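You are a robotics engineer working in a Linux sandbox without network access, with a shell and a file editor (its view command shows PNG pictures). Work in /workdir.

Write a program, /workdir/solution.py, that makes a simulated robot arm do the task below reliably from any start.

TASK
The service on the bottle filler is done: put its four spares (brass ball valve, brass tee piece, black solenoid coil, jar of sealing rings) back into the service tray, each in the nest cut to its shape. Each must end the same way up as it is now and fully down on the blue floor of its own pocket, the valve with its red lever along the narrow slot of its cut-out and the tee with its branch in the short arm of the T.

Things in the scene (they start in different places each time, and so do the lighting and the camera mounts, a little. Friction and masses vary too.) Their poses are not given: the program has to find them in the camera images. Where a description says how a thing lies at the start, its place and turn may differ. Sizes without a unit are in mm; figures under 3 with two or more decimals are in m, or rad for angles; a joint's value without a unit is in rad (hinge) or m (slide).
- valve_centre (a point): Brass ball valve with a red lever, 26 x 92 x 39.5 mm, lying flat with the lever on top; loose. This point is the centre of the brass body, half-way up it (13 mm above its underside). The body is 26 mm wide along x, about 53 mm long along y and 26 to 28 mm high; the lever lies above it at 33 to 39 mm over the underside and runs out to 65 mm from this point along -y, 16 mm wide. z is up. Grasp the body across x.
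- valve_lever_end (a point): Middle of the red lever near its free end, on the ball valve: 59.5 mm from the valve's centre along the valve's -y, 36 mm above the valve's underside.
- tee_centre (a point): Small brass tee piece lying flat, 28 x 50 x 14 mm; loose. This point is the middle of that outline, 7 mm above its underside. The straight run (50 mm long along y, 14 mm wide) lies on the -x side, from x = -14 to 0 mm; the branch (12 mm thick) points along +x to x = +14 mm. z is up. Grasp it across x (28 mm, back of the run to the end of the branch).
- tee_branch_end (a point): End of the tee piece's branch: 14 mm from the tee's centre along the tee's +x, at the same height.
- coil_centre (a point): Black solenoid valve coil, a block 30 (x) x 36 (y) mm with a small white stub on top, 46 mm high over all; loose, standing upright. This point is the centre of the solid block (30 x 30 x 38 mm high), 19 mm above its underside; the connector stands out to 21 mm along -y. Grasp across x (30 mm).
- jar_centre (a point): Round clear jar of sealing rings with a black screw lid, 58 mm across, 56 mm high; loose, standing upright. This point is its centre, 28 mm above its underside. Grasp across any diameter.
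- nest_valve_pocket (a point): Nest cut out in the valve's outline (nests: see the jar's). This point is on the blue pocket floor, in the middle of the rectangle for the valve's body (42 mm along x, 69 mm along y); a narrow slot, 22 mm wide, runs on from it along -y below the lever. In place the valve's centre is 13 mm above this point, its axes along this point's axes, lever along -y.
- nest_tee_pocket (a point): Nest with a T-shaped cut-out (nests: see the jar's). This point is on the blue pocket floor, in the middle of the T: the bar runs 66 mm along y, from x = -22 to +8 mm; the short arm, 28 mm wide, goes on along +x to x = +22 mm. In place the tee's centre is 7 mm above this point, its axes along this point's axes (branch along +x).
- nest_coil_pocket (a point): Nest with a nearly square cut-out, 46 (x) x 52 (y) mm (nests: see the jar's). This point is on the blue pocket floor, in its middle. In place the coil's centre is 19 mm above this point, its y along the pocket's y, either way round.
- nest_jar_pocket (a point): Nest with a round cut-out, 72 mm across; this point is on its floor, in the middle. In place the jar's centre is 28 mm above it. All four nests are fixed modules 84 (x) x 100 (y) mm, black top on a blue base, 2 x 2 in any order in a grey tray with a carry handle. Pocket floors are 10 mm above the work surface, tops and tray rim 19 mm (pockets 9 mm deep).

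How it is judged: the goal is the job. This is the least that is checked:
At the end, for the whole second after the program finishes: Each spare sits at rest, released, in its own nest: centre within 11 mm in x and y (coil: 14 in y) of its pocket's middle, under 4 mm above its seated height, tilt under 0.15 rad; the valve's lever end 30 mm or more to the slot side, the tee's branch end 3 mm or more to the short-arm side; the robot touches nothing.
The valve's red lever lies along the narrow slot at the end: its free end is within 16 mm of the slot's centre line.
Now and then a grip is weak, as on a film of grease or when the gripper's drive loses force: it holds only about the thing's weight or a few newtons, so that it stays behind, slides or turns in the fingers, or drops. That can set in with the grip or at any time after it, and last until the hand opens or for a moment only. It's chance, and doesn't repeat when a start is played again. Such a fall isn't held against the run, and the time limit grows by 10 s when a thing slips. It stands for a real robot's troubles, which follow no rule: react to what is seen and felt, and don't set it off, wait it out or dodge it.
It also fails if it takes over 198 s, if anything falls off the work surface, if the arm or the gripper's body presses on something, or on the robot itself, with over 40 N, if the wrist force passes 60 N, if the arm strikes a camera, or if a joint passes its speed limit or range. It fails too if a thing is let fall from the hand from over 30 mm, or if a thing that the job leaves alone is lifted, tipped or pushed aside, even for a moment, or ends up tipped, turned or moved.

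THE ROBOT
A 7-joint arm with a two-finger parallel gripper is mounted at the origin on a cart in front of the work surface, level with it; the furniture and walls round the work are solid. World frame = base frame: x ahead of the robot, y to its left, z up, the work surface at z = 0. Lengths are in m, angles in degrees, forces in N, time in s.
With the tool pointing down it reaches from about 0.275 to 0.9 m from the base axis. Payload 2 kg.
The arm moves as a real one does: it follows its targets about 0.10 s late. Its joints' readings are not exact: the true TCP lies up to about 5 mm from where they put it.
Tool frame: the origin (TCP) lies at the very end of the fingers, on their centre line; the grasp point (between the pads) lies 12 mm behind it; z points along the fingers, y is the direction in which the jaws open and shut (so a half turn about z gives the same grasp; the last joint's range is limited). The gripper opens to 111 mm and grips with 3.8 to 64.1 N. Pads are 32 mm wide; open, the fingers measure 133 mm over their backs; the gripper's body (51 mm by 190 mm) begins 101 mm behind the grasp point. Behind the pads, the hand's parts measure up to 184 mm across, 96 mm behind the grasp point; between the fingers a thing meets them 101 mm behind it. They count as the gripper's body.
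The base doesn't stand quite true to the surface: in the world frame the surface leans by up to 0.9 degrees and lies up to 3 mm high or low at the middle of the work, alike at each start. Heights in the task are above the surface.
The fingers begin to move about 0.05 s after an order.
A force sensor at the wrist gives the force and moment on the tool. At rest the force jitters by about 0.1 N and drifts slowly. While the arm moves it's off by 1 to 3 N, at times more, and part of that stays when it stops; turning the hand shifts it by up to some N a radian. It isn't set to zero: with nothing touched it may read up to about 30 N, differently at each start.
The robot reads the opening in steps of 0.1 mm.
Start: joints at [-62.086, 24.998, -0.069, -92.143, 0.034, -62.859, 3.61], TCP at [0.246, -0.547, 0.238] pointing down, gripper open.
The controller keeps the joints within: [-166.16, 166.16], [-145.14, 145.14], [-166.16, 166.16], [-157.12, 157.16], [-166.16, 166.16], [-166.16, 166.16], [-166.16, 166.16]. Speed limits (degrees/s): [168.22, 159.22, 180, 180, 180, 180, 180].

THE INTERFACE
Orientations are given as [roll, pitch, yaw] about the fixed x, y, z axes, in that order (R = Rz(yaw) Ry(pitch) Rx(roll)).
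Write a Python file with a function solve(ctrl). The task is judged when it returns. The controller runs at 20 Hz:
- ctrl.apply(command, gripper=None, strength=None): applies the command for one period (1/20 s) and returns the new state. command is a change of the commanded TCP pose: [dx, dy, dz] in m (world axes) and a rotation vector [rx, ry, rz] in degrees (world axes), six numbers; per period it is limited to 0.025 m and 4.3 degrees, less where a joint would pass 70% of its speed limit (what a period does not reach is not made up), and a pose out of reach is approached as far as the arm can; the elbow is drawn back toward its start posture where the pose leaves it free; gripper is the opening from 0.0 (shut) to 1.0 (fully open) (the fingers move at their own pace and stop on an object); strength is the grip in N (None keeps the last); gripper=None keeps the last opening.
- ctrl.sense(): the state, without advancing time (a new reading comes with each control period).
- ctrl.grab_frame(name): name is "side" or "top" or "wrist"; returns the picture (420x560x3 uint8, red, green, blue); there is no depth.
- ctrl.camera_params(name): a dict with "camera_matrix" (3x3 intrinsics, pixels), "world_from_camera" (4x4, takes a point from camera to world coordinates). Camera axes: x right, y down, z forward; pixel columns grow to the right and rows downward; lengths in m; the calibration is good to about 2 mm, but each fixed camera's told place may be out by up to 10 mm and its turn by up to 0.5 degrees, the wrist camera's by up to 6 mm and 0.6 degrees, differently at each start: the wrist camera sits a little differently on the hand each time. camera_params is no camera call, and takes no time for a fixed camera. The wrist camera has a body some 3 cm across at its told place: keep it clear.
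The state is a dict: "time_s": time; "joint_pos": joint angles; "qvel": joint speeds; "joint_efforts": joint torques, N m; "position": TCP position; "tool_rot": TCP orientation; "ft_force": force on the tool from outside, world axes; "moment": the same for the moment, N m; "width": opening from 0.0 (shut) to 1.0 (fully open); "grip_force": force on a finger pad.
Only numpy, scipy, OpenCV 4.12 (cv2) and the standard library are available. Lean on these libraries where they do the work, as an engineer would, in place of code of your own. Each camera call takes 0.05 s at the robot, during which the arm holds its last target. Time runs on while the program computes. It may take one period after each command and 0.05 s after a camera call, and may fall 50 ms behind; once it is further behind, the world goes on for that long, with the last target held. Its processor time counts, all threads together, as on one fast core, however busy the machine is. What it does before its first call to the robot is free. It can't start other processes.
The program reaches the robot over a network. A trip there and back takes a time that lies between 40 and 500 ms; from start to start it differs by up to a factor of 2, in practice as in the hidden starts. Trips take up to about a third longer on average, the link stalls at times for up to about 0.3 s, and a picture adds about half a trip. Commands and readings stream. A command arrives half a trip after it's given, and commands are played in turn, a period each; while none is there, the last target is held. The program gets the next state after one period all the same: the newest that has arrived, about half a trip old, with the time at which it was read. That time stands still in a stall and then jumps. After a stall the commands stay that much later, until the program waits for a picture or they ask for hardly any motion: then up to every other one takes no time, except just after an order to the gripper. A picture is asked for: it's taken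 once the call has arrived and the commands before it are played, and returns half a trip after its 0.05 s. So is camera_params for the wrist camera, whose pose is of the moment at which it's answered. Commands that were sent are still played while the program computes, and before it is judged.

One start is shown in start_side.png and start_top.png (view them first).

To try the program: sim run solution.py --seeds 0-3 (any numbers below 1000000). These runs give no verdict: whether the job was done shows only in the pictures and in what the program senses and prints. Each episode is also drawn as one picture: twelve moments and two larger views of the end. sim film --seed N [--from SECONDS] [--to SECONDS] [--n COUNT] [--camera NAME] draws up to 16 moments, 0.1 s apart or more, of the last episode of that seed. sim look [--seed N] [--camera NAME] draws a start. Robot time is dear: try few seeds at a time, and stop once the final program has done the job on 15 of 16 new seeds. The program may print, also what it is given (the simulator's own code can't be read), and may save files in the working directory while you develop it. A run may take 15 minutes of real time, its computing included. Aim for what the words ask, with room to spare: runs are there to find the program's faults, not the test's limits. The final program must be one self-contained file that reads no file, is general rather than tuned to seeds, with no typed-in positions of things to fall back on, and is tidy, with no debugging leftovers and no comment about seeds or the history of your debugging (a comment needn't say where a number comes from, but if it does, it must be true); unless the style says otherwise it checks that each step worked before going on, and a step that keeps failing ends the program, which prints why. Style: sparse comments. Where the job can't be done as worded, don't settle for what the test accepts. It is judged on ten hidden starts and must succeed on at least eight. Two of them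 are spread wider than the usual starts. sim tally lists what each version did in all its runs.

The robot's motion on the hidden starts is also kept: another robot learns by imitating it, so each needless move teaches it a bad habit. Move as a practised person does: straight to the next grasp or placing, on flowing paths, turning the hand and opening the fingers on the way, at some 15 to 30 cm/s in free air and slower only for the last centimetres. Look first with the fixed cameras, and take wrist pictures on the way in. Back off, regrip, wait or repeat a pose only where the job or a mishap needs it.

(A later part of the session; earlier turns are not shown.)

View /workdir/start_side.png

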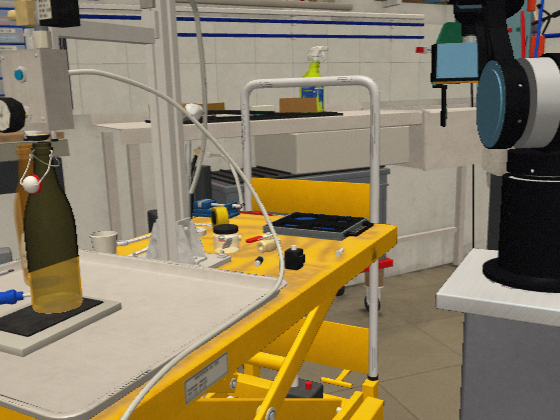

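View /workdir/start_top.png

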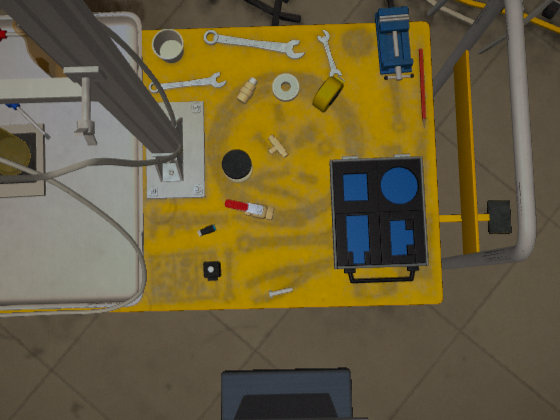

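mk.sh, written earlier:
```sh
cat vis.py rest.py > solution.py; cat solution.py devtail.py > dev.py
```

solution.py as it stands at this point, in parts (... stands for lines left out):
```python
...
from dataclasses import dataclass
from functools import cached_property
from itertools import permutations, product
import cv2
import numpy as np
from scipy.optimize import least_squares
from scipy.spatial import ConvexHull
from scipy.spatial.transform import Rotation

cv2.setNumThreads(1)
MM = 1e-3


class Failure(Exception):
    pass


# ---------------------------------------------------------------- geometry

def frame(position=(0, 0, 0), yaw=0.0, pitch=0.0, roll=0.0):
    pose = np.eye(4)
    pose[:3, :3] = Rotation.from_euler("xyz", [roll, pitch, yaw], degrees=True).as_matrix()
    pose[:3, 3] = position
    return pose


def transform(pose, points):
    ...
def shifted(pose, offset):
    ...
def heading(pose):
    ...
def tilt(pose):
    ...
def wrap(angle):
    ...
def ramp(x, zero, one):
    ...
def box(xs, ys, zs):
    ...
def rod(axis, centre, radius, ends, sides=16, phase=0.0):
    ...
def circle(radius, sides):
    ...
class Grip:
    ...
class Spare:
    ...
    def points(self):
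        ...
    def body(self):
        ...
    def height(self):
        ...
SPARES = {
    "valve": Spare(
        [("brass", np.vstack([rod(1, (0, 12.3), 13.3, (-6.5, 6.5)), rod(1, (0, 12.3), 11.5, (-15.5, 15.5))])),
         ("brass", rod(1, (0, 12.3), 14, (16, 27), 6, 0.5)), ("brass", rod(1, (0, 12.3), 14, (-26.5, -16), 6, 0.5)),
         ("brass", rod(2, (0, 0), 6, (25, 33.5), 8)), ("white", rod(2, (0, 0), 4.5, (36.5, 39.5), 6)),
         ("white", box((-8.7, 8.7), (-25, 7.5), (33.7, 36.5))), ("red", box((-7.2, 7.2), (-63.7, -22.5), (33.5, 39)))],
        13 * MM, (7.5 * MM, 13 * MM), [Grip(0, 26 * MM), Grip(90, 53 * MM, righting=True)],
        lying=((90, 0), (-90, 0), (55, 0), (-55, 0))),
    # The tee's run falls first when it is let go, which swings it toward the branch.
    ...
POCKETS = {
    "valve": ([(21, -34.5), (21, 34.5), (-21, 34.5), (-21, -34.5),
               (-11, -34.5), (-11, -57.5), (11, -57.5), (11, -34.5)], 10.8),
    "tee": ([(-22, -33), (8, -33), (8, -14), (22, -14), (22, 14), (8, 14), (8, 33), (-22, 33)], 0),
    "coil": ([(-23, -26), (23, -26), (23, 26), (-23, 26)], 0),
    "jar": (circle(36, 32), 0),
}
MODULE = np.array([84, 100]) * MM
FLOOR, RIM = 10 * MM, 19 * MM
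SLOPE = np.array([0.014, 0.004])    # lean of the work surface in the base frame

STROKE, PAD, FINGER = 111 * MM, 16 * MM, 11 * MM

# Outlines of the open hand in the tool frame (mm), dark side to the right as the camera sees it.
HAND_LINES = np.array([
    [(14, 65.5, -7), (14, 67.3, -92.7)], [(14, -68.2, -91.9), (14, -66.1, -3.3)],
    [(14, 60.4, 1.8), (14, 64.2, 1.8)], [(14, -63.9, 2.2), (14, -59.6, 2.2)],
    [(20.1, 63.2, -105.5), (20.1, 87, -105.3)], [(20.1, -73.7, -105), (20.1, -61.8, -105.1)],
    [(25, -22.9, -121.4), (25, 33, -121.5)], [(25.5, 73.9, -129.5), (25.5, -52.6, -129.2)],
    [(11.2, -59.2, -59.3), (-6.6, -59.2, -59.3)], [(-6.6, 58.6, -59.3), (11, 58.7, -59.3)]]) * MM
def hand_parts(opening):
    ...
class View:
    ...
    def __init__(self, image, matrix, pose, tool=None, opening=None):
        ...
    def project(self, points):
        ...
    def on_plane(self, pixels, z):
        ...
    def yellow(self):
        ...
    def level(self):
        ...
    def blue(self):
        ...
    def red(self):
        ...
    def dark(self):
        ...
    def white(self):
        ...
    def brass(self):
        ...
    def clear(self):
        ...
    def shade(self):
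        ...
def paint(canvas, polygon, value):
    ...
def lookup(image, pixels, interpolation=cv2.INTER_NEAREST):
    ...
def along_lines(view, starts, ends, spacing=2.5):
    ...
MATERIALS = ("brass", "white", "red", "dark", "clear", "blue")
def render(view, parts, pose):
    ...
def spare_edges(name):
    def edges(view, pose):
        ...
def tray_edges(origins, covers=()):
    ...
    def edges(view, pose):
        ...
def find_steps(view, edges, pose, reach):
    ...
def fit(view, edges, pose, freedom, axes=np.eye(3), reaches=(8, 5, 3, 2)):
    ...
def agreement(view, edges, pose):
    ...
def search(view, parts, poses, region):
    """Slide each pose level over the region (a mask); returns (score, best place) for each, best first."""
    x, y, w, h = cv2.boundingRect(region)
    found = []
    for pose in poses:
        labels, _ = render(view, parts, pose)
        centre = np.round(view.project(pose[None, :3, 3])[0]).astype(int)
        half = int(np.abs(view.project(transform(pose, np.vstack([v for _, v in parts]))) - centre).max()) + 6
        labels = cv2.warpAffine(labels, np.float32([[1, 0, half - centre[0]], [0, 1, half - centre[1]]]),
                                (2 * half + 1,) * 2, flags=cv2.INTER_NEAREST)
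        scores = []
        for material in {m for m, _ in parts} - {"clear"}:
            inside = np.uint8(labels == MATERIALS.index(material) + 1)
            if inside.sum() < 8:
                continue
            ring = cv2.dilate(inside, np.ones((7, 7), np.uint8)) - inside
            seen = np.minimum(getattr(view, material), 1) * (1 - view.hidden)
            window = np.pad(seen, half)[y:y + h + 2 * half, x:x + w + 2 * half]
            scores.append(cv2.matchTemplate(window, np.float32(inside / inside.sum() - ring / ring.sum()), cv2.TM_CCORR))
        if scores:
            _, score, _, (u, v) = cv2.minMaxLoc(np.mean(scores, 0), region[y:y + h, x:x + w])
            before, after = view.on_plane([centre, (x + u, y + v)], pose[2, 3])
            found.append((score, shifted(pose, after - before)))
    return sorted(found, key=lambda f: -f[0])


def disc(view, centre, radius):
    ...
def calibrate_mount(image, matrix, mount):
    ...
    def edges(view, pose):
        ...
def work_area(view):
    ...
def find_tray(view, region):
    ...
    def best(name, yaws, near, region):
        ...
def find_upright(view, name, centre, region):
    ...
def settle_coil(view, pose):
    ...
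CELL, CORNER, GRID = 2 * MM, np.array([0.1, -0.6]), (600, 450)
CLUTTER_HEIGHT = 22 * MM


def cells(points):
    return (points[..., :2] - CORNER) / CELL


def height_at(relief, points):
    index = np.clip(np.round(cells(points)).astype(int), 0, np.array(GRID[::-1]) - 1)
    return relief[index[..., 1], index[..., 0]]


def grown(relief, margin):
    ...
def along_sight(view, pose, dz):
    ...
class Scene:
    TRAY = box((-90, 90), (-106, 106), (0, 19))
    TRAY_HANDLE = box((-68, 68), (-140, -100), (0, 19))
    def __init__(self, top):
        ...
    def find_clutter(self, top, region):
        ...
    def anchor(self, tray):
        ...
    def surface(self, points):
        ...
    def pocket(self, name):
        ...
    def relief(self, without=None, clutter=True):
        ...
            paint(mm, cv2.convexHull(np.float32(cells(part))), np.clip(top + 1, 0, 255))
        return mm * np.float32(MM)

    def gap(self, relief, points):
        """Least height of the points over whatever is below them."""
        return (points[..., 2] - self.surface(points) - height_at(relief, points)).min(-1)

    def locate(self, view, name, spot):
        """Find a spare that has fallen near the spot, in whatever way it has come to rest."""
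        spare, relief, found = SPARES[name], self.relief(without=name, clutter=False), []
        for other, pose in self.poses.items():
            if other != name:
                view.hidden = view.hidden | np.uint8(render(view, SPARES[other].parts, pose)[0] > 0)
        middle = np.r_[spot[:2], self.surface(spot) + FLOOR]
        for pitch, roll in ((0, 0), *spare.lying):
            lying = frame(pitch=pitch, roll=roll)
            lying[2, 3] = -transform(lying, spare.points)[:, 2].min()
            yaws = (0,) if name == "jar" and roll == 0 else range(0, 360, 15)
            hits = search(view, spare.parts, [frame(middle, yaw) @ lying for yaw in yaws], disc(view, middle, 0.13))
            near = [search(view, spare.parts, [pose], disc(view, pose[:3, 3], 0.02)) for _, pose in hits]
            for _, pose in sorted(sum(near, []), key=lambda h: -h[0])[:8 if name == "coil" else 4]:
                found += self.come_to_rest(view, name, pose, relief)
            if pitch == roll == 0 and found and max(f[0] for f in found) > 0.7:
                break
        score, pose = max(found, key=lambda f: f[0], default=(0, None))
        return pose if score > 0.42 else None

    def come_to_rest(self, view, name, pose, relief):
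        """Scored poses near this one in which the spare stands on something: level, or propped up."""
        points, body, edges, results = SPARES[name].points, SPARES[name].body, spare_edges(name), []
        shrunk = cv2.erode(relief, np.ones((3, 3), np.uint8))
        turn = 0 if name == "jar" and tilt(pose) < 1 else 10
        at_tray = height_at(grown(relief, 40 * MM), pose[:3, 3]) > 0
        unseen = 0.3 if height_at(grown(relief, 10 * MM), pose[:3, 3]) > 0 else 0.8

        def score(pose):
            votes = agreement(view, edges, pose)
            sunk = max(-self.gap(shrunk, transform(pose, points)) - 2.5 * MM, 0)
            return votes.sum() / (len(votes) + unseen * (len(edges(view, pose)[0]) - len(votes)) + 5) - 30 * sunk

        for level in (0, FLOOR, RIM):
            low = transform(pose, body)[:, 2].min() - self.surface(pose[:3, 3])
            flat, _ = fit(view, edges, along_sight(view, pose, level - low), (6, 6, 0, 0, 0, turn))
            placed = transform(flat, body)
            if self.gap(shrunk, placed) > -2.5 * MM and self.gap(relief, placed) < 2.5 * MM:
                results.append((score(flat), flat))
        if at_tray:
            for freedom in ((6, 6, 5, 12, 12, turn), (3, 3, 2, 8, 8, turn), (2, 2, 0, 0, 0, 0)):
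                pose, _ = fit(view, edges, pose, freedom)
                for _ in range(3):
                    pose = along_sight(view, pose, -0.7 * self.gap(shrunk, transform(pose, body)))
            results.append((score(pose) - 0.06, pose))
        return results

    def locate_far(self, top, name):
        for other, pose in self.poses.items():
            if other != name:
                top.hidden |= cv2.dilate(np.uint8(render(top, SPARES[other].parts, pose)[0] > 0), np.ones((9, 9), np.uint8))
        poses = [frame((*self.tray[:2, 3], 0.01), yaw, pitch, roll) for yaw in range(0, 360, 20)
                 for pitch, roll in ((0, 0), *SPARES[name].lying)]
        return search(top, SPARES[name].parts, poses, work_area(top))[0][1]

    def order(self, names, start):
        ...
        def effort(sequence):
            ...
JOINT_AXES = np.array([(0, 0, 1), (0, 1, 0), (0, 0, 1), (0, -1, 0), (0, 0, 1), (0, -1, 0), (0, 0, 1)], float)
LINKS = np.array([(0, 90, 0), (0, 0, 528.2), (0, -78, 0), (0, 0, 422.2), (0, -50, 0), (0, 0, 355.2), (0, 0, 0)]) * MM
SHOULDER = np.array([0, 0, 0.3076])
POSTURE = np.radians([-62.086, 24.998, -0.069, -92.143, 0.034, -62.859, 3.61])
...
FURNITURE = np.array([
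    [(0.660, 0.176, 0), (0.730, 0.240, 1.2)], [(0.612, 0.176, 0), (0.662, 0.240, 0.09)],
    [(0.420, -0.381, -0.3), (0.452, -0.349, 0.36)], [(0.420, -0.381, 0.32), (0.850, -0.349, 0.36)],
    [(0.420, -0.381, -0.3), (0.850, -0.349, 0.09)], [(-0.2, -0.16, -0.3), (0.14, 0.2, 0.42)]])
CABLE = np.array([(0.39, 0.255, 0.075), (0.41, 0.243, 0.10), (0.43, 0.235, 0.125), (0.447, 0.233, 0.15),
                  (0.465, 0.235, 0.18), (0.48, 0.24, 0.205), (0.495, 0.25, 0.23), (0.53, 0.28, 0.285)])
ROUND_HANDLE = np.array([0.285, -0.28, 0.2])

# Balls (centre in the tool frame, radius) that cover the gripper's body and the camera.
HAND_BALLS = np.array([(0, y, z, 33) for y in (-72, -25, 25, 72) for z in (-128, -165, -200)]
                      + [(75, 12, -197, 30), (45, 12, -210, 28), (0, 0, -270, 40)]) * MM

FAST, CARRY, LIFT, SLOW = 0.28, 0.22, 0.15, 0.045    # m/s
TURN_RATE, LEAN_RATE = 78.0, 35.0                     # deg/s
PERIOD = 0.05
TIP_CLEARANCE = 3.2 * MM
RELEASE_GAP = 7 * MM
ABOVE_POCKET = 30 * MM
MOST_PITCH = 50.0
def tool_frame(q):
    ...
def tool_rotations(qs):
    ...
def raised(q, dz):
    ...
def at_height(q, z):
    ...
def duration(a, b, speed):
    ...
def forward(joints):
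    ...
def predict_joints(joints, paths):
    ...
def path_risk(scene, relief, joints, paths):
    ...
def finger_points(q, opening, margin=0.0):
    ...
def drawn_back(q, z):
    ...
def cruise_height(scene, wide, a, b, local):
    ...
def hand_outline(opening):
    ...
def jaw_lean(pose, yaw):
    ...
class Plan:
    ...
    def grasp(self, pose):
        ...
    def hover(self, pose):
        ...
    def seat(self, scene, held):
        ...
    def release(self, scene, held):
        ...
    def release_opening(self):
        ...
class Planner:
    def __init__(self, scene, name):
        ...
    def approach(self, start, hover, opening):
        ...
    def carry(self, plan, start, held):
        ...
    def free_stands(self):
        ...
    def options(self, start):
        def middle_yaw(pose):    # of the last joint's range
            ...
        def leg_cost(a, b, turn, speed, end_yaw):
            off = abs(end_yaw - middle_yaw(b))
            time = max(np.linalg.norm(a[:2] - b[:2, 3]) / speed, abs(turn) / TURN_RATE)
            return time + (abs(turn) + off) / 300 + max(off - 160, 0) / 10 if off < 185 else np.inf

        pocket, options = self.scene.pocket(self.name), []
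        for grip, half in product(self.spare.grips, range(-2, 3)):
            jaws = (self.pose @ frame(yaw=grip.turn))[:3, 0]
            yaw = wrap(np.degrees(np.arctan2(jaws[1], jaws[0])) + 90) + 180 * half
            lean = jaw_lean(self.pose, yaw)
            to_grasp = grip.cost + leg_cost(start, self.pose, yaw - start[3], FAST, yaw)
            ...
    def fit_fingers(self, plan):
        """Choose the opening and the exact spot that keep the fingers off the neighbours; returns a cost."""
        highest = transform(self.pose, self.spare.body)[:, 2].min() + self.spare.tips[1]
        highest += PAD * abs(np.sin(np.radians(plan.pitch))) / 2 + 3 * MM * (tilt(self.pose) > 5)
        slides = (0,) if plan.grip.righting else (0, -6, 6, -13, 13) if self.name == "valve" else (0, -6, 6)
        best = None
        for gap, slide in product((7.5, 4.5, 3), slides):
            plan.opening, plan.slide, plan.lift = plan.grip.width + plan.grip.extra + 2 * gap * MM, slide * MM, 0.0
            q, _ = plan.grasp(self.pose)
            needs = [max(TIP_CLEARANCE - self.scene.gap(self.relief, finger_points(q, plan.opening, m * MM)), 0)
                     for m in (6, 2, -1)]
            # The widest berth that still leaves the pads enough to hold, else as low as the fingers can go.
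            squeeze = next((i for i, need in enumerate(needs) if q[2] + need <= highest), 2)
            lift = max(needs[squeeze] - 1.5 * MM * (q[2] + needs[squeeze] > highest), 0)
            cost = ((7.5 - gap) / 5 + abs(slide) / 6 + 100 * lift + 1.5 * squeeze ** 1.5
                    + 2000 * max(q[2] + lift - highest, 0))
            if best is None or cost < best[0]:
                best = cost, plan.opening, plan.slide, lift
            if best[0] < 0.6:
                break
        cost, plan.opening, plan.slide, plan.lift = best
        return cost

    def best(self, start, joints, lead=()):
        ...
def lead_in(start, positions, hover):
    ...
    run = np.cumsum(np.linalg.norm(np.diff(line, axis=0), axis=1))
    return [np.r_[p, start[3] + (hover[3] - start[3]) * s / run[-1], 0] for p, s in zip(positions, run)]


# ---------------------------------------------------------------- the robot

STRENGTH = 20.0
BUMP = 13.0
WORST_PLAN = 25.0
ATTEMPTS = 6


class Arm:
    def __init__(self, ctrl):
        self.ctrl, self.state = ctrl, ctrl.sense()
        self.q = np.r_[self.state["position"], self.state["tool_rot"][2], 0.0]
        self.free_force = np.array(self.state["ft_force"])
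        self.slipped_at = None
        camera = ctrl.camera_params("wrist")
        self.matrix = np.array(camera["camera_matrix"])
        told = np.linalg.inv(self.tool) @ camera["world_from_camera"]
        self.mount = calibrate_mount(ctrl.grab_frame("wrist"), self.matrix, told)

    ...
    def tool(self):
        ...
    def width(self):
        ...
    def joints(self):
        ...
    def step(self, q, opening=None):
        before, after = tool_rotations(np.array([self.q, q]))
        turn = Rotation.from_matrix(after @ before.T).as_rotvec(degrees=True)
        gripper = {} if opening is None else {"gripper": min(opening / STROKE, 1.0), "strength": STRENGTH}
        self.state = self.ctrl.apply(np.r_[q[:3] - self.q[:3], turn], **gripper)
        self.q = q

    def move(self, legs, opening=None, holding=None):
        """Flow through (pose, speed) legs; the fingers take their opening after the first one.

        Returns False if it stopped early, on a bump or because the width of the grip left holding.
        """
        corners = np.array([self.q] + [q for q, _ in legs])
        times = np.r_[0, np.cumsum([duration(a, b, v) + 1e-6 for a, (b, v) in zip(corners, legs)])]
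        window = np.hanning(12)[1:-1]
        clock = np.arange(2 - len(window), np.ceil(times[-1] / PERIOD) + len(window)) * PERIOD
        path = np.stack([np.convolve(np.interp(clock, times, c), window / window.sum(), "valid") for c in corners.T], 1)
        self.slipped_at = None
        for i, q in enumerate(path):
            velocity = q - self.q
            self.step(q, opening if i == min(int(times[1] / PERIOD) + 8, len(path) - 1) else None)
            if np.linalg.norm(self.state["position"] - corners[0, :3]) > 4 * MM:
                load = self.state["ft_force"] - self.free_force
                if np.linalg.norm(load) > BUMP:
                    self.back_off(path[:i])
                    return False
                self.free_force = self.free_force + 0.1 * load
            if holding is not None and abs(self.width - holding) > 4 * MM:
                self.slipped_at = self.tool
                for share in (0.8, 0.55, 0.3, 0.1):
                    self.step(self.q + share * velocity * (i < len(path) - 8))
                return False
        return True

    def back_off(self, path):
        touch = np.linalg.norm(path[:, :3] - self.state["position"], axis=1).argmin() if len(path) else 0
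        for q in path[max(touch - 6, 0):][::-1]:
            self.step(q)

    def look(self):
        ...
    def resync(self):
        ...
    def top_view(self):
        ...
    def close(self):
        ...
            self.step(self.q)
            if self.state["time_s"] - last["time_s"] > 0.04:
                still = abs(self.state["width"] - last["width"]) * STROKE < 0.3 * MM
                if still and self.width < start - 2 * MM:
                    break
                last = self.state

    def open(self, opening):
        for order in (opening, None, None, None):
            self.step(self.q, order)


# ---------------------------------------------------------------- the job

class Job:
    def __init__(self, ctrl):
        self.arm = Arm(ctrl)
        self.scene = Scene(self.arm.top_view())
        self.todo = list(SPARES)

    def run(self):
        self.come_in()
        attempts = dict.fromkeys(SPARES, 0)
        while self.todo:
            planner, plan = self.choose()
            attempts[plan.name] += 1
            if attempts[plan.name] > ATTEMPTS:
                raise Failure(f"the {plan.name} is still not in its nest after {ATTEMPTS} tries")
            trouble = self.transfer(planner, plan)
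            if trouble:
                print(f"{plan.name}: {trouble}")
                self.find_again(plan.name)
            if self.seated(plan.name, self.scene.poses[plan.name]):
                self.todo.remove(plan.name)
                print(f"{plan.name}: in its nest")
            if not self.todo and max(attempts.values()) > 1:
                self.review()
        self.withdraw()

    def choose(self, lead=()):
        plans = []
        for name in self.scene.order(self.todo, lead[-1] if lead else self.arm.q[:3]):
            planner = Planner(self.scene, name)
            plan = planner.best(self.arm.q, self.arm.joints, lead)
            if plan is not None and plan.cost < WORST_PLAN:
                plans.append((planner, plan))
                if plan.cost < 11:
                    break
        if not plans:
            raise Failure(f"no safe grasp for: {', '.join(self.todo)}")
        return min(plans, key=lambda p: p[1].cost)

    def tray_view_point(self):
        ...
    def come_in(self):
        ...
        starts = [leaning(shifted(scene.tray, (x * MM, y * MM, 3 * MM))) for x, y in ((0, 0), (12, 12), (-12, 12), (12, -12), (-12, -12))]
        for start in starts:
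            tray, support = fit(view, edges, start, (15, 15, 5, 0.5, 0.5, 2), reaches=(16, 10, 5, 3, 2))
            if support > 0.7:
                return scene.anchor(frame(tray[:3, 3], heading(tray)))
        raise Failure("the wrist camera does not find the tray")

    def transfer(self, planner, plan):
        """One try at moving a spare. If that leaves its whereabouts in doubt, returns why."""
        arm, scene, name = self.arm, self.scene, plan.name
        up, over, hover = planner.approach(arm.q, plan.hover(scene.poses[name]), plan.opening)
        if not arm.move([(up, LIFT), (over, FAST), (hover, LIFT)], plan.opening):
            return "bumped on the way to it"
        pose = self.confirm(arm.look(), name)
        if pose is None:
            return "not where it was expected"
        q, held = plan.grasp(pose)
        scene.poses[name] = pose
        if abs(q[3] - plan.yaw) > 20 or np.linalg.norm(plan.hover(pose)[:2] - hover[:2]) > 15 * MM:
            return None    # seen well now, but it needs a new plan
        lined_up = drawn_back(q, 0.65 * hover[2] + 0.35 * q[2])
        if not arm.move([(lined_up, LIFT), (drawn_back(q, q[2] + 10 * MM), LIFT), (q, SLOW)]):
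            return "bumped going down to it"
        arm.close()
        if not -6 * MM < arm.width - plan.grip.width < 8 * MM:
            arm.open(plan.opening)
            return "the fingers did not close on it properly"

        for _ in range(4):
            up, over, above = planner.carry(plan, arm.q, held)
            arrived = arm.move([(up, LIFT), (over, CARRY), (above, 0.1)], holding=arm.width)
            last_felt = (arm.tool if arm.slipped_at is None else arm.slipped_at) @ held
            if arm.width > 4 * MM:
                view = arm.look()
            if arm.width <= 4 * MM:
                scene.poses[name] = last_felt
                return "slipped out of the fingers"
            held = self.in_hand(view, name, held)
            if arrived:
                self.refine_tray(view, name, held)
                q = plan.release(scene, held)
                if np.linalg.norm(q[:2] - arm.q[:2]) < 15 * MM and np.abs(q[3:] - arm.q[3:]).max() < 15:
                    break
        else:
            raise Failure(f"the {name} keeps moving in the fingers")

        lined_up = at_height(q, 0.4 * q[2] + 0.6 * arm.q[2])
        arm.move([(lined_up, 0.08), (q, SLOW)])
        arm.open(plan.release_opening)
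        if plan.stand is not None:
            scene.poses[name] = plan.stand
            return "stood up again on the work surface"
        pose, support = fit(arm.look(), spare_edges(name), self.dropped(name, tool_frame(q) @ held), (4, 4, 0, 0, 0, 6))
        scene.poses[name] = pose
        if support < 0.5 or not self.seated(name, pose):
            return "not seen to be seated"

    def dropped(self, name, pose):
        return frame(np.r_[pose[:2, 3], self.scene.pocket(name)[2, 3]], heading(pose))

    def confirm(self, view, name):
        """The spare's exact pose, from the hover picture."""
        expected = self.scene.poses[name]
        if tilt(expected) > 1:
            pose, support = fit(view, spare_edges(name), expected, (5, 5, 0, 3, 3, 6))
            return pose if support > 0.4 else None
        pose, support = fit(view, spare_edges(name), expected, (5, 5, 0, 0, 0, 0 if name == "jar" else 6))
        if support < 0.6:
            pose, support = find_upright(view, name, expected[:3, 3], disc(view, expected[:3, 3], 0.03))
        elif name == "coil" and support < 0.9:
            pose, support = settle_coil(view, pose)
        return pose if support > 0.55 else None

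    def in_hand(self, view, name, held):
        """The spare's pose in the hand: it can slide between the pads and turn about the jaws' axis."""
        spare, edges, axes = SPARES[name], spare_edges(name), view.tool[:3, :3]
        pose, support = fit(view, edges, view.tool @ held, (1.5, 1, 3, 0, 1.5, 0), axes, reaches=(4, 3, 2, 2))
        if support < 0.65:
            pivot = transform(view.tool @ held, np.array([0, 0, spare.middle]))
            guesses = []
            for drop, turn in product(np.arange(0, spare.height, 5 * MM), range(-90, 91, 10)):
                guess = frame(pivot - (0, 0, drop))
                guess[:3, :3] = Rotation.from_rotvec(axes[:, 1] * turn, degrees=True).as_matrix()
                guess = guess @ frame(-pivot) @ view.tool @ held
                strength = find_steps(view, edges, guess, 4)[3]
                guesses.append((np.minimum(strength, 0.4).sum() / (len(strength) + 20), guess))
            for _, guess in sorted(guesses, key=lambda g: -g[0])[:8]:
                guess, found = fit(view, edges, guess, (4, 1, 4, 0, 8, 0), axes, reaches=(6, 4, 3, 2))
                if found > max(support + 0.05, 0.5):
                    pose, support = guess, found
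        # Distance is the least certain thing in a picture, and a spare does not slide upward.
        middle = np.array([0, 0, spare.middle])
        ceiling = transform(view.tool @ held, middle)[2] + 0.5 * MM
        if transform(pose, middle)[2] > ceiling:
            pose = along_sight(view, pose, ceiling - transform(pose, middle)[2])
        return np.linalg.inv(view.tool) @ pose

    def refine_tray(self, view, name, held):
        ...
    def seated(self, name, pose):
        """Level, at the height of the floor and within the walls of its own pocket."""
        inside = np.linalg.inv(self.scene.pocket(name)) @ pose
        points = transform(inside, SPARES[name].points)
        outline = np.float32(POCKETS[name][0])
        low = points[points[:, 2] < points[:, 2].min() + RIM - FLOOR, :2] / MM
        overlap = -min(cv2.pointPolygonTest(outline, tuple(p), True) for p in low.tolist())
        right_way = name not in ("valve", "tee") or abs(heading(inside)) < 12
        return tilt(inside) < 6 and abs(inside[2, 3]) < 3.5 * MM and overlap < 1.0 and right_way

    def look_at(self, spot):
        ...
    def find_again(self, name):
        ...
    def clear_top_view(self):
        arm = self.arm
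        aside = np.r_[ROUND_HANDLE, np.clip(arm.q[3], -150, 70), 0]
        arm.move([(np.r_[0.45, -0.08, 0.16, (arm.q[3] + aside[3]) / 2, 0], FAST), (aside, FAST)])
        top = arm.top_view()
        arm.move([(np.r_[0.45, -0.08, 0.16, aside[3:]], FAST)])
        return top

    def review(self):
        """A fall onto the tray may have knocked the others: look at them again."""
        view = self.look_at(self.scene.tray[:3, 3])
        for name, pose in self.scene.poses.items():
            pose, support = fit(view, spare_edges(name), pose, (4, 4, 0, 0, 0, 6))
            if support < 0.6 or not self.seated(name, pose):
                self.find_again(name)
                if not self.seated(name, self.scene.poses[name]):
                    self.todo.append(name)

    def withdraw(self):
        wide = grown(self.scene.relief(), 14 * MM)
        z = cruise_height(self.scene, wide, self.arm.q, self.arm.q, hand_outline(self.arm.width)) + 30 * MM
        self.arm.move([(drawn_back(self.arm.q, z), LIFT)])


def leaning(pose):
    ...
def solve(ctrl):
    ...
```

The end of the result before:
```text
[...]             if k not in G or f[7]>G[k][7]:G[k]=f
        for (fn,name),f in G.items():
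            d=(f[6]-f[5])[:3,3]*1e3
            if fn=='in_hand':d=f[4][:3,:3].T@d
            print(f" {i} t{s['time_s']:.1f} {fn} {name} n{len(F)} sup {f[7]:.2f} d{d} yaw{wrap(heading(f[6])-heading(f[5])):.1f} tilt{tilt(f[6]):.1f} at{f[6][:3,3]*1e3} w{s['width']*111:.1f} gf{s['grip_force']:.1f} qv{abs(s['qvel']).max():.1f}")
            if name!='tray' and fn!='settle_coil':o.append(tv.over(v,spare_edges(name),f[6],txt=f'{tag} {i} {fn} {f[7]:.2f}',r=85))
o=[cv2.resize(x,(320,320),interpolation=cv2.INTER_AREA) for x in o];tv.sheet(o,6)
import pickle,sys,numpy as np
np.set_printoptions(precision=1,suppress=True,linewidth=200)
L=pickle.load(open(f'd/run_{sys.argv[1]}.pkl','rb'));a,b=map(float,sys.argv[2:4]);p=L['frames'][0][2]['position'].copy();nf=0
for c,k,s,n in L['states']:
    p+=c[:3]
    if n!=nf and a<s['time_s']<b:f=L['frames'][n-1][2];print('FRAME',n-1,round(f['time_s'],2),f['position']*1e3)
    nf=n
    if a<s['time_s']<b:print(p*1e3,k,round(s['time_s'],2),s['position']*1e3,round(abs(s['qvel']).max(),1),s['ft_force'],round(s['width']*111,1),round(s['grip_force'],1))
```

```bash
cd /workdir && ls -t d/run_*.pkl && cat > gf.py <<'E'
import pickle,glob,numpy as np,sys,os
for f in (['d/run_%s.pkl'%t for t in sys.argv[1:]] or sorted(glob.glob('d/run_*.pkl'),key=os.path.getmtime)):
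    L=pickle.load(open(f,'rb'));S=L['states'];print(f)
    st=[i for i,s in enumerate(S) if s[1].get('gripper')==0.0 and 'strength' in s[1]]
    for i in st:
        j=next((k for k in range(i+1,len(S)) if S[k][1].get('gripper')),len(S))
        g=np.array([s[2]['grip_force'] for s in S[i:j]]);w=np.array([s[2]['width']*111 for s in S[i:j]])
        m=next((k for k in range(j-i) if abs(S[i+k][0][:3]).max()>0),0)
        low=g[m:].min()<15
        print('  t%.1f w%.1f  gf at move start %.1f, min %.1f max %.1f'%(S[i][2]['time_s'],w[m],g[m],g[m:].min(),g[m:].max()), 'start idx',m)
        if low:
            print('     g',' '.join('%.0f'%x for x in g[:70]));print('     w',' '.join('%.0f'%x for x in w[:70]));print('     z',' '.join('%.0f'%(s[2]['position'][2]*1e3) for s in S[i:j][:70]))
E
python3 gf.py
```

```text
d/run_369469.pkl
d/run_363567.pkl
d/run_386096.pkl
d/run_363350.pkl
d/run_375704.pkl
d/run_390561.pkl
d/run_389107.pkl
d/run_386338.pkl
d/run_391413.pkl
d/run_391413.pkl
  t8.0 w29.9  gf at move start 22.0, min 8.7 max 22.0 start idx 12
     g 0 0 0 0 0 0 0 0 0 21 22 22 22 22 22 22 22 22 12 9 9 9 9 9 9 9 22 22 22 22 22 22 22 22 22 22 22 22 22 22 22 22 22 22 22 22 22 22 22 22 22 22 22 22 22 22 22 22 22 22 22 22 22 22 22 22
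     w 45 45 45 45 45 45 45 45 40 30 30 30 30 30 30 30 30 30 30 30 30 30 30 30 30 30 30 30 30 30 30 30 30 30 30 30 30 30 30 30 30 30 30 30 30 30 30 30 30 30 30 30 30 30 30 30 30 30 30 30 30 30 30 30 30 30
     z 30 26 23 22 21 20 20 21 21 21 21 21 21 21 21 21 21 21 21 21 21 21 21 21 22 25 29 32 38 46 48 57 60 61 61 61 61 61 61 61 61 61 61 61 61 61 61 58 58 58 58 58 58 58 58 58 58 58 57 56 55 54 51 46 43 40
  t17.1 w27.5  gf at move start 22.0, min 22.0 max 22.0 start idx 13
  t26.3 w57.0  gf at move start 22.0, min 22.0 max 22.0 start idx 12
  t35.2 w25.5  gf at move start 22.0, min 22.0 max 22.1 start idx 12
d/run_386338.pkl
  t8.0 w29.9  gf at move start 22.0, min 21.9 max 22.0 start idx 12
  t17.8 w27.6  gf at move start 22.0, min 22.0 max 22.0 start idx 12
  t26.7 w25.5  gf at move start 21.9, min 21.9 max 21.9 start idx 14
  t36.1 w57.0  gf at move start 22.0, min 22.0 max 22.0 start idx 11
d/run_389107.pkl
  t9.0 w56.3  gf at move start 22.0, min 22.0 max 22.0 start idx 14
  t18.5 w25.5  gf at move start 22.0, min 21.9 max 22.0 start idx 13
  t28.0 w29.9  gf at move start 21.9, min 21.9 max 21.9 start idx 14
  t36.9 w27.5  gf at move start 22.0, min 22.0 max 22.0 start idx 15
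d/run_390561.pkl
  t8.2 w56.6  gf at move start 22.0, min 22.0 max 22.0 start idx 14
  t17.7 w27.6  gf at move start 22.0, min 22.0 max 22.0 start idx 13
  t26.6 w25.5  gf at move start 22.0, min 22.0 max 22.0 start idx 13
  t36.0 w29.9  gf at move start 21.9, min 21.9 max 21.9 start idx 14
d/run_375704.pkl
  t8.4 w25.5  gf at move start 22.1, min 21.9 max 22.1 start idx 12
  t18.3 w29.9  gf at move start 21.9, min 21.9 max 21.9 start idx 11
  t28.3 w27.6  gf at move start 22.0, min 22.0 max 22.0 start idx 11
  t37.5 w56.7  gf at move start 22.0, min 22.0 max 22.0 start idx 10
d/run_363350.pkl
  t8.6 w25.5  gf at move start 22.0, min 22.0 max 22.0 start idx 12
  t21.4 w56.8  gf at move start 22.0, min 22.0 max 22.0 start idx 12
  t29.2 w27.5  gf at move start 22.0, min 22.0 max 22.0 start idx 12
  t40.2 w29.9  gf at move start 21.9, min 21.9 max 21.9 start idx 12
d/run_386096.pkl
  t8.6 w56.6  gf at move start 20.0, min 20.0 max 20.0 start idx 11
  t18.9 w72.0  gf at move start 0.0, min 0.0 max 16.1 start idx 0
     g 0 0 0 0 0 0 0 0 0 0 16 16
     w 72 72 72 72 72 72 72 72 69 58 47 48
     z 57 55 54 53 53 53 52 52 52 52 52 52
  t35.0 w72.0  gf at move start 0.0, min 0.0 max 16.1 start idx 0
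     g 0 0 0 0 0 0 0 0 0 0 0 16 16
     w 72 72 72 72 72 72 72 72 72 64 54 48 48
     z 58 57 56 55 55 55 54 54 54 54 54 54 54
  t44.7 w72.0  gf at move start 0.0, min 0.0 max 16.1 start idx 0
     g 0 0 0 0 0 0 0 0 0 0 2 16 16
     w 72 72 72 72 72 72 72 72 72 62 50 48 48
     z 61 57 56 55 55 54 54 54 54 54 54 54 54
d/run_363567.pkl
  t7.5 w56.3  gf at move start 20.0, min 5.8 max 20.0 start idx 12
     g 0 0 0 0 0 0 0 0 0 20 20 20 20 6 6 6 6 6 6 6 6 6 6 6 6 6 6
     w 72 72 72 72 72 72 72 67 58 56 56 56 56 56 57 57 57 57 57 57 57 57 56 56 56 56 56
     z 29 28 27 27 27 27 27 27 27 27 27 27 27 27 26 26 26 26 26 26 26 27 27 29 32 38 45
  t18.4 w29.9  gf at move start 20.0, min 11.5 max 20.0 start idx 12
     g 0 0 0 0 0 0 0 0 0 0 20 20 20 20 20 20 12 12 12 12 12 12 12 12 12 20 20 20 20 20 20 20 20 20 20 20 20 20 20 20 20 20 20 20 20 20 20 20 20 20 20 20 20 20 20 20 20 20 20 20 20 20 20 20 20 20 20 20 20 20
     w 45 45 45 45 45 45 45 45 43 37 30 30 30 30 30 30 30 30 30 30 30 30 30 30 30 30 30 30 30 30 30 30 30 30 30 30 30 30 30 30 30 30 30 30 30 30 30 30 30 30 30 30 30 30 30 30 30 30 30 30 30 30 30 30 30 30 30 30 30 30
     z 23 20 18 17 17 16 16 16 16 16 16 16 16 16 16 16 16 16 16 16 16 16 16 16 18 21 25 31 37 43 50 54 56 57 57 57 56 56 56 56 56 56 56 56 56 56 57 57 57 57 57 57 57 57 57 57 57 57 57 57 57 57 57 57 57 57 57 57 57 55
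  t28.1 w27.8  gf at move start 20.0, min 20.0 max 20.0 start idx 10
  t34.3 w27.8  gf at move start 20.0, min 20.0 max 20.0 start idx 12
  t42.6 w25.7  gf at move start 20.0, min 20.0 max 20.0 start idx 11
  t54.7 w53.6  gf at move start 20.0, min 19.9 max 20.0 start idx 10
  t67.2 w25.7  gf at move start 20.0, min 20.0 max 20.0 start idx 10
  t78.8 w53.3  gf at move start 20.0, min 20.0 max 20.0 start idx 10
  t91.1 w25.5  gf at move start 20.0, min 17.9 max 20.0 start idx 11
d/run_369469.pkl
  t8.1 w27.6  gf at move start 20.0, min 11.4 max 20.0 start idx 12
     g 0 0 0 0 0 0 0 0 0 18 20 20 20 14 12 11 11 11 11 11 11 11 11 11 11 11 11
     w 43 43 43 43 43 43 43 43 35 28 28 28 28 28 28 28 28 28 28 28 28 28 28 28 28 28 28
     z 14 12 10 10 10 10 10 10 10 10 10 10 10 10 10 9 9 9 9 9 9 9 10 11 13 16 21
  t15.5 w27.6  gf at move start 20.0, min 0.0 max 20.0 start idx 14
     g 0 0 0 0 0 0 0 0 0 0 0 0 20 20 20 20 11 4 2 2 2 2 2 2 2 2 2 2 2 2 0 0 0 0 0 0 0 0 0 0 0 0 0 0 0 0 0 0 0
     w 43 43 43 43 43 43 43 43 43 43 43 38 28 28 28 28 28 28 28 28 28 28 28 28 28 28 28 28 28 28 26 10 7 7 7 0 0 0 0 0 0 0 0 0 0 0 0 0 0
     z 29 22 17 14 12 10 10 9 9 9 9 9 9 9 9 9 9 9 9 9 9 9 9 9 9 9 9 9 10 12 16 22 24 24 24 44 46 48 49 49 48 48 48 47 47 47 47 47 47
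  t22.0 w27.6  gf at move start 20.0, min 20.0 max 20.0 start idx 11
  t28.7 w27.6  gf at move start 20.0, min 20.0 max 20.0 start idx 11
  t37.5 w29.9  gf at move start 20.0, min 20.0 max 20.0 start idx 11
  t49.6 w29.9  gf at move start 19.9, min 19.9 max 19.9 start idx 16
  t61.3 w25.7  gf at move start 20.0, min 20.0 max 20.0 start idx 11
  t73.0 w53.4  gf at move start 19.9, min 19.9 max 19.9 start idx 11
  t86.1 w25.5  gf at move start 20.0, min 20.0 max 20.0 start idx 11
  t95.7 w57.0  gf at move start 20.0, min 0.0 max 20.0 start idx 11
     g 0 0 0 0 0 0 0 0 0 20 20 20 20 15 6 5 5 5 5 5 5 5 5 5 5 5 5 5 5 0 0 0 0 0 0 0 0 0 0 0 0 0 0 0
     w 72 72 72 72 72 72 72 72 64 57 57 57 57 57 57 57 57 57 57 57 57 57 57 57 57 57 56 56 55 32 16 7 3 1 0 0 0 0 0 0 0 0 0 0
     z 34 30 29 29 29 29 28 28 28 28 28 28 28 28 28 28 27 27 27 27 27 27 28 31 36 42 49 53 59 64 66 67 67 67 66 66 66 66 66 67 67 67 67 67
  t101.7 w56.6  gf at move start 20.0, min 20.0 max 20.0 start idx 14
```

```bash
cd /workdir && cp rest.py rest_v7.py && cp vis.py vis_v7.py && python3 - <<'E'
s=open('rest.py').read()
def rep(a,b,n=1):
    global s
    assert s.count(a)==n,(a,s.count(a))
    s=s.replace(a,b)
def between(a,b,new):
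    global s
    i=s.index(a);j=s.index(b,i)
    s=s[:i]+new+s[j:]

rep("0.28, 0.22, 0.15","0.28, 0.20, 0.15")
rep("""        highest = transform(self.pose, self.spare.body)[:, 2].min() + self.spare.tips[1]
""","""        highest = self.spare.tips[1] if tilt(self.pose) < 45 else min(self.spare.tips[1], self.spare.middle - 2 * MM)
        highest += transform(self.pose, self.spare.body)[:, 2].min()
""")
rep("to_grasp = grip.cost + leg_cost(","to_grasp = grip.cost + 5 * abs(jaws[2]) + leg_cost(")

# locate: maps made once
rep("""        spare, relief, found = SPARES[name], self.relief(without=name, clutter=False), []
        for other, pose in self.poses.items():
            if other != name:
                view.hidden = view.hidden | np.uint8(render(view, SPARES[other].parts, pose)[0] > 0)
""","""        spare, relief, found = SPARES[name], self.relief(without=name, clutter=False), []
        room = cv2.distanceTransform(np.uint8(relief == 0), cv2.DIST_L2, 5) * CELL
        view.hidden |= self.others(view, name)
""")
rep("self.come_to_rest(view, name, pose, relief)","self.come_to_rest(view, name, pose, relief, map_at(room, pose[:3, 3]))")
rep("def come_to_rest(self, view, name, pose, relief):","def come_to_rest(self, view, name, pose, relief, room):")
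rep("""        at_tray = height_at(grown(relief, 40 * MM), pose[:3, 3]) > 0
        unseen = 0.3 if height_at(grown(relief, 10 * MM), pose[:3, 3]) > 0 else 0.8
""","""        unseen = 0.3 if room <= 10 * MM else 0.8
""")
rep("        if at_tray:\n","        if room <= 40 * MM:\n")
s=s.replace("height_at(relief","map_at(relief").replace("def map_at(relief, points)","def map_at(grid, points)").replace("    return relief[index[..., 1]","    return grid[index[..., 1]")
rep("""    def locate(self, view, name, spot):""","""    def others(self, view, name):
        \"\"\"Mask of the other spares in a picture.\"\"\"
        return np.uint8(np.any([render(view, SPARES[n].parts, p)[0] for n, p in self.poses.items() if n != name], 0))

    def locate(self, view, name, spot):""")
between("""        for other, pose in self.poses.items():
            if other != name:
                top.hidden""","        poses = [frame((*self.tray","        top.hidden |= cv2.dilate(self.others(top, name), np.ones((9, 9), np.uint8))\n")

# arm
rep("BUMP = 13.0\n","WEAK = 15.0\nBUMP = 13.0\n")
between("    def move(self, legs","    def back_off",'''    def move(self, legs, opening=None, holding=None, recall=-np.inf):
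        """Flow through (pose, speed) legs; the fingers take their opening after the first one.

        Returns False if it stopped early: on a bump, because the width of the grip left holding,
        or because the grip went weak below the height recall.
        """
        corners = np.array([self.q] + [q for q, _ in legs])
        times = np.r_[0, np.cumsum([duration(a, b, v) + 1e-6 for a, (b, v) in zip(corners, legs)])]
        window = np.hanning(12)[1:-1]
        clock = np.arange(2 - len(window), np.ceil(times[-1] / PERIOD) + len(window)) * PERIOD
        path = np.stack([np.convolve(np.interp(clock, times, c), window / window.sum(), "valid") for c in corners.T], 1)
        self.slipped_at, self.recalled = None, False
        for i, q in enumerate(path):
            velocity = q - self.q
            self.step(q, opening if i == min(int(times[1] / PERIOD) + 8, len(path) - 1) else None)
            if np.linalg.norm(self.state["position"] - corners[0, :3]) > 4 * MM:
                load = self.state["ft_force"] - self.free_force
                if np.linalg.norm(load) > BUMP:
                    self.back_off(path[:i])
                    return False
                self.free_force = self.free_force + 0.1 * load
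            if holding is not None and abs(self.width - holding) > 4 * MM:
                self.slipped_at = self.tool
                self.brake(velocity * (i < len(path) - 8))
                return False
            if self.state["grip_force"] < WEAK and i < times[1] / PERIOD and q[2] + 2 * velocity[2] < recall:
                self.recalled = True
                self.brake(velocity)
                return False
        return True

    def brake(self, velocity):
        for share in (0.8, 0.55, 0.3, 0.1):
            self.step(self.q + share * velocity)

''')
rep("        self.slipped_at = None\n        camera","        self.slipped_at, self.recalled = None, False\n        camera")
rep("""    def open(self, opening):
        for order in (opening, None, None, None):
            self.step(self.q, order)
""","""    def open(self, opening, wait=False):
        for order in (opening, None, None, None):
            self.step(self.q, order)
        for _ in range(30 * wait):
            if self.width > opening - 2 * MM:
                break
            self.step(self.q)
""")

between("    def run(self):","    def choose",'''    def run(self):
        self.come_in()
        attempts = dict.fromkeys(SPARES, 0)
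        while self.todo:
            planner, plan = self.choose()
            name = plan.name
            attempts[name] += 1
            if attempts[name] > ATTEMPTS:
                raise Failure(f"the {name} is still not in its nest after {ATTEMPTS} tries")
            try:
                self.transfer(planner, plan)
            except Doubt as reason:
                print(f"{name}: {reason}")
                self.find_again(name)
                self.note_knocks(name)
            if self.seated(name, self.scene.poses[name]):
                self.todo.remove(name)
                print(f"{name}: in its nest")
            if not self.todo and self.knocked:
                self.review()
        self.withdraw()

''')
rep("        self.todo = list(SPARES)\n","        self.todo, self.knocked = list(SPARES), set()\n")
between("    def transfer(self","    def dropped",'''    def transfer(self, planner, plan):
        """One try at moving a spare."""
        arm, scene, name = self.arm, self.scene, plan.name
        up, over, hover = planner.approach(arm.q, plan.hover(scene.poses[name]), plan.opening)
        if not arm.move([(up, LIFT), (over, FAST), (hover, LIFT)], plan.opening):
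            raise Doubt("bumped on the way to it")
        scene.poses[name] = pose = self.confirm(arm.look(), name)
        q, held = plan.grasp(pose)
        if abs(q[3] - plan.yaw) > 20 or np.linalg.norm(plan.hover(pose)[:2] - hover[:2]) > 15 * MM:
            return    # seen well now, but it needs a new plan
        lined_up = drawn_back(q, 0.65 * hover[2] + 0.35 * q[2])
        if not arm.move([(lined_up, LIFT), (drawn_back(q, q[2] + 10 * MM), LIFT), (q, SLOW)]):
            raise Doubt("bumped going down to it")
        arrived = self.take(planner, plan, held)
        self.put_down(plan, self.line_up(planner, plan, held, arrived))

    def carry(self, planner, plan, held, recall=-np.inf):
        up, over, above = planner.carry(plan, self.arm.q, held)
        return self.arm.move([(up, LIFT), (over, CARRY), (above, 0.1)], holding=self.arm.width, recall=recall)

    def take(self, planner, plan, held):
        """Grip the spare and carry it to its place; returns whether it got there."""
        arm, q = self.arm, self.arm.q
        top = transform(self.scene.poses[plan.name], SPARES[plan.name].body)[:, 2].max()
        for _ in range(3):
            arm.close()
            if not -6 * MM < arm.width - plan.grip.width < 8 * MM:
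                arm.open(plan.opening)
                raise Doubt("the fingers did not close on it properly")
            # It can be set down again only while the fingers cannot have come off its top.
            arrived = self.carry(planner, plan, held, recall=top - 2 * MM)
            if not arm.recalled:
                return arrived
            print(f"{plan.name}: weak grip, gripping again")
            if arm.q[2] > q[2] + 2 * MM:
                arm.move([(raised(q, MM), SLOW)])
            arm.open(plan.opening, wait=True)
        raise Doubt("the grip stays weak")

    def line_up(self, planner, plan, held, arrived):
        """Check the spare in the hand over its place; returns its pose in the hand."""
        arm, name = self.arm, plan.name
        for _ in range(4):
            last_felt = (arm.tool if arm.slipped_at is None else arm.slipped_at) @ held
            view = arm.look() if arm.width > 4 * MM else None
            if arm.width <= 4 * MM:
                self.scene.poses[name] = last_felt
                raise Doubt("slipped out of the fingers")
            held = self.in_hand(view, name, held)
            if arrived:
                self.refine_tray(view, name, held)
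                q = plan.release(self.scene, held)
                if np.linalg.norm(q[:2] - arm.q[:2]) < 15 * MM and np.abs(q[3:] - arm.q[3:]).max() < 15:
                    return held
            arrived = self.carry(planner, plan, held)
        raise Failure(f"the {name} keeps moving in the fingers")

    def put_down(self, plan, held):
        arm, scene, name = self.arm, self.scene, plan.name
        q = plan.release(scene, held)
        arm.move([(at_height(q, 0.4 * q[2] + 0.6 * arm.q[2]), 0.08), (q, SLOW)])
        arm.open(plan.release_opening)
        if plan.stand is not None:
            scene.poses[name] = plan.stand
            raise Doubt("stood up again on the work surface")
        expected = self.dropped(name, tool_frame(q) @ held)
        scene.poses[name], support = fit(arm.look(), spare_edges(name), expected, (4, 4, 0, 0, 0, 6))
        if support < 0.5 or not self.seated(name, scene.poses[name]):
            raise Doubt("not seen to be seated")

''')
between("    def confirm(self","    def in_hand",'''    def confirm(self, view, name):
        """The spare's exact pose, from the hover picture."""
        expected = self.scene.poses[name]
        level = tilt(expected) <= 1
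        freedom = (5, 5, 0, 0, 0, 0 if name == "jar" else 6) if level else (5, 5, 0, 3, 3, 6)
        pose, support = fit(view, spare_edges(name), expected, freedom)
        if level and support < 0.6:
            pose, support = find_upright(view, name, expected[:3, 3], disc(view, expected[:3, 3], 0.03))
        elif level and name == "coil" and support < 0.9:
            pose, support = settle_coil(view, pose)
        if support < (0.55 if level else 0.4):
            raise Doubt("not where it was expected")
        return pose

''')
rep("""abs(heading(inside)) < 12
""","""abs(heading(inside)) < 12
        if name == "valve":
            right_way &= abs(transform(inside, LEVER_END)[0]) < 9 * MM
""")
between("    def review(self","    def withdraw",'''    def note_knocks(self, name):
        """A spare that went astray may have knocked those already in the nests near it."""
        poses = self.scene.poses
        self.knocked |= {other for other in SPARES if other not in self.todo
                         and np.linalg.norm(poses[other][:2, 3] - poses[name][:2, 3]) < 0.1}

    def review(self):
        view = self.look_at(np.mean([self.scene.poses[name][:3, 3] for name in self.knocked], 0))
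        for name in sorted(self.knocked):
            pose, support = fit(view, spare_edges(name), self.scene.poses[name], (4, 4, 0, 0, 0, 6))
            if support < 0.6 or not self.seated(name, pose):
                self.find_again(name)
                if not self.seated(name, self.scene.poses[name]):
                    self.todo.append(name)
        self.knocked.clear()

''')
open('rest.py','w').write(s)
s=open('vis.py').read()
rep('''class Failure(Exception):
    pass
''','''class Failure(Exception):
    """The job cannot go on."""


class Doubt(Exception):
    """A spare has to be looked for again."""
''')
rep("MODULE = np","LEVER_END = np.array([0, -59.5, 36]) * MM\nMODULE = np")
rep("""            seen = np.minimum(getattr(view, material), 1) * (1 - view.hidden)
            window = np.pad(seen, half)[y:y + h + 2 * half, x:x + w + 2 * half]
""","""            window = cv2.copyMakeBorder(seen[material], *[half] * 4, cv2.BORDER_CONSTANT)
            window = window[y:y + h + 2 * half, x:x + w + 2 * half]
""")
rep("""    found = []
    for pose in poses:
        labels""","""    seen = {m: np.minimum(getattr(view, m), 1) * (1 - view.hidden) for m in {m for m, _ in parts} - {"clear"}}
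    found = []
    for pose in poses:
        labels""")
rep("""for material in {m for m, _ in parts} - {"clear"}:""","for material in seen:")
open('vis.py','w').write(s)
E
sh mk.sh; cat tl.py; python3 -m pyflakes solution.py; awk 'length>120{print FILENAME":"FNR": "length}' vis.py rest.py
```

```text
from solution import *
import pickle,tv,solution,time,sys
tv.find_steps=solution.find_steps
np.set_printoptions(precision=1,suppress=True,linewidth=200)
o=[]
for a in sys.argv[1:]:
    tag,k,name=a.split(':');k=int(k)
    L=pickle.load(open(f'd/run_{tag}.pkl','rb'));K=L['cam_wrist']['camera_matrix'];c=L['cam_top'];sc=Scene(View(L['frames'][1][1],c['camera_matrix'],c['world_from_camera']))
    for i,fn,n,vp,tool,p0,p1,s in L['fits']:
        if fn=='come_in':sc.anchor(frame(p1[:3,3],heading(p1)))
        if fn=='transfer' and i<k:sc.poses[n]=p1
        if i==k:v=View(L['frames'][i][1],K,vp,tool,L['frames'][i][2]['width']*STROKE);st=L['frames'][i][2]
    t=time.process_time();p=sc.locate(v,name,transform(v.tool,np.array([.03,0,.1])));print(a,time.process_time()-t,p[:3,3]*1e3,tilt(p),agreement(v,spare_edges(name),p).mean())
    o.append(tv.over(v,spare_edges(name),p));sc.poses[name]=p
    q=np.r_[st['position'],st['tool_rot'][2],0];az=np.degrees(np.arctan2(q[1],q[0]))-st['joint_pos'][6];q[3]=az+wrap(q[3]-az)
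    t=time.process_time();pl=Planner(sc,name);b=pl.best(q,np.radians(st['joint_pos']));print('   ',time.process_time()-t,b and (b.grip,b.yaw,b.pitch,b.place_yaw,b.cost,b.opening,b.lift,None if b.stand is None else b.stand[:3,3]*1e3))
    if b:g,h=b.grasp(p);print('   ',g*[1e3,1e3,1e3,1,1],b.release(sc,h)*[1e3,1e3,1e3,1,1],b.seat(sc,h)[2]*1e3,tilt(tool_frame(b.release(sc,h))@h))
tv.sheet(o,4)
vis.py:319: 123
vis.py:382: 121
rest.py:268: 125
rest.py:327: 125
rest.py:416: 129
rest.py:464: 130
rest.py:584: 122
rest.py:662: 138
rest.py:783: 130
```

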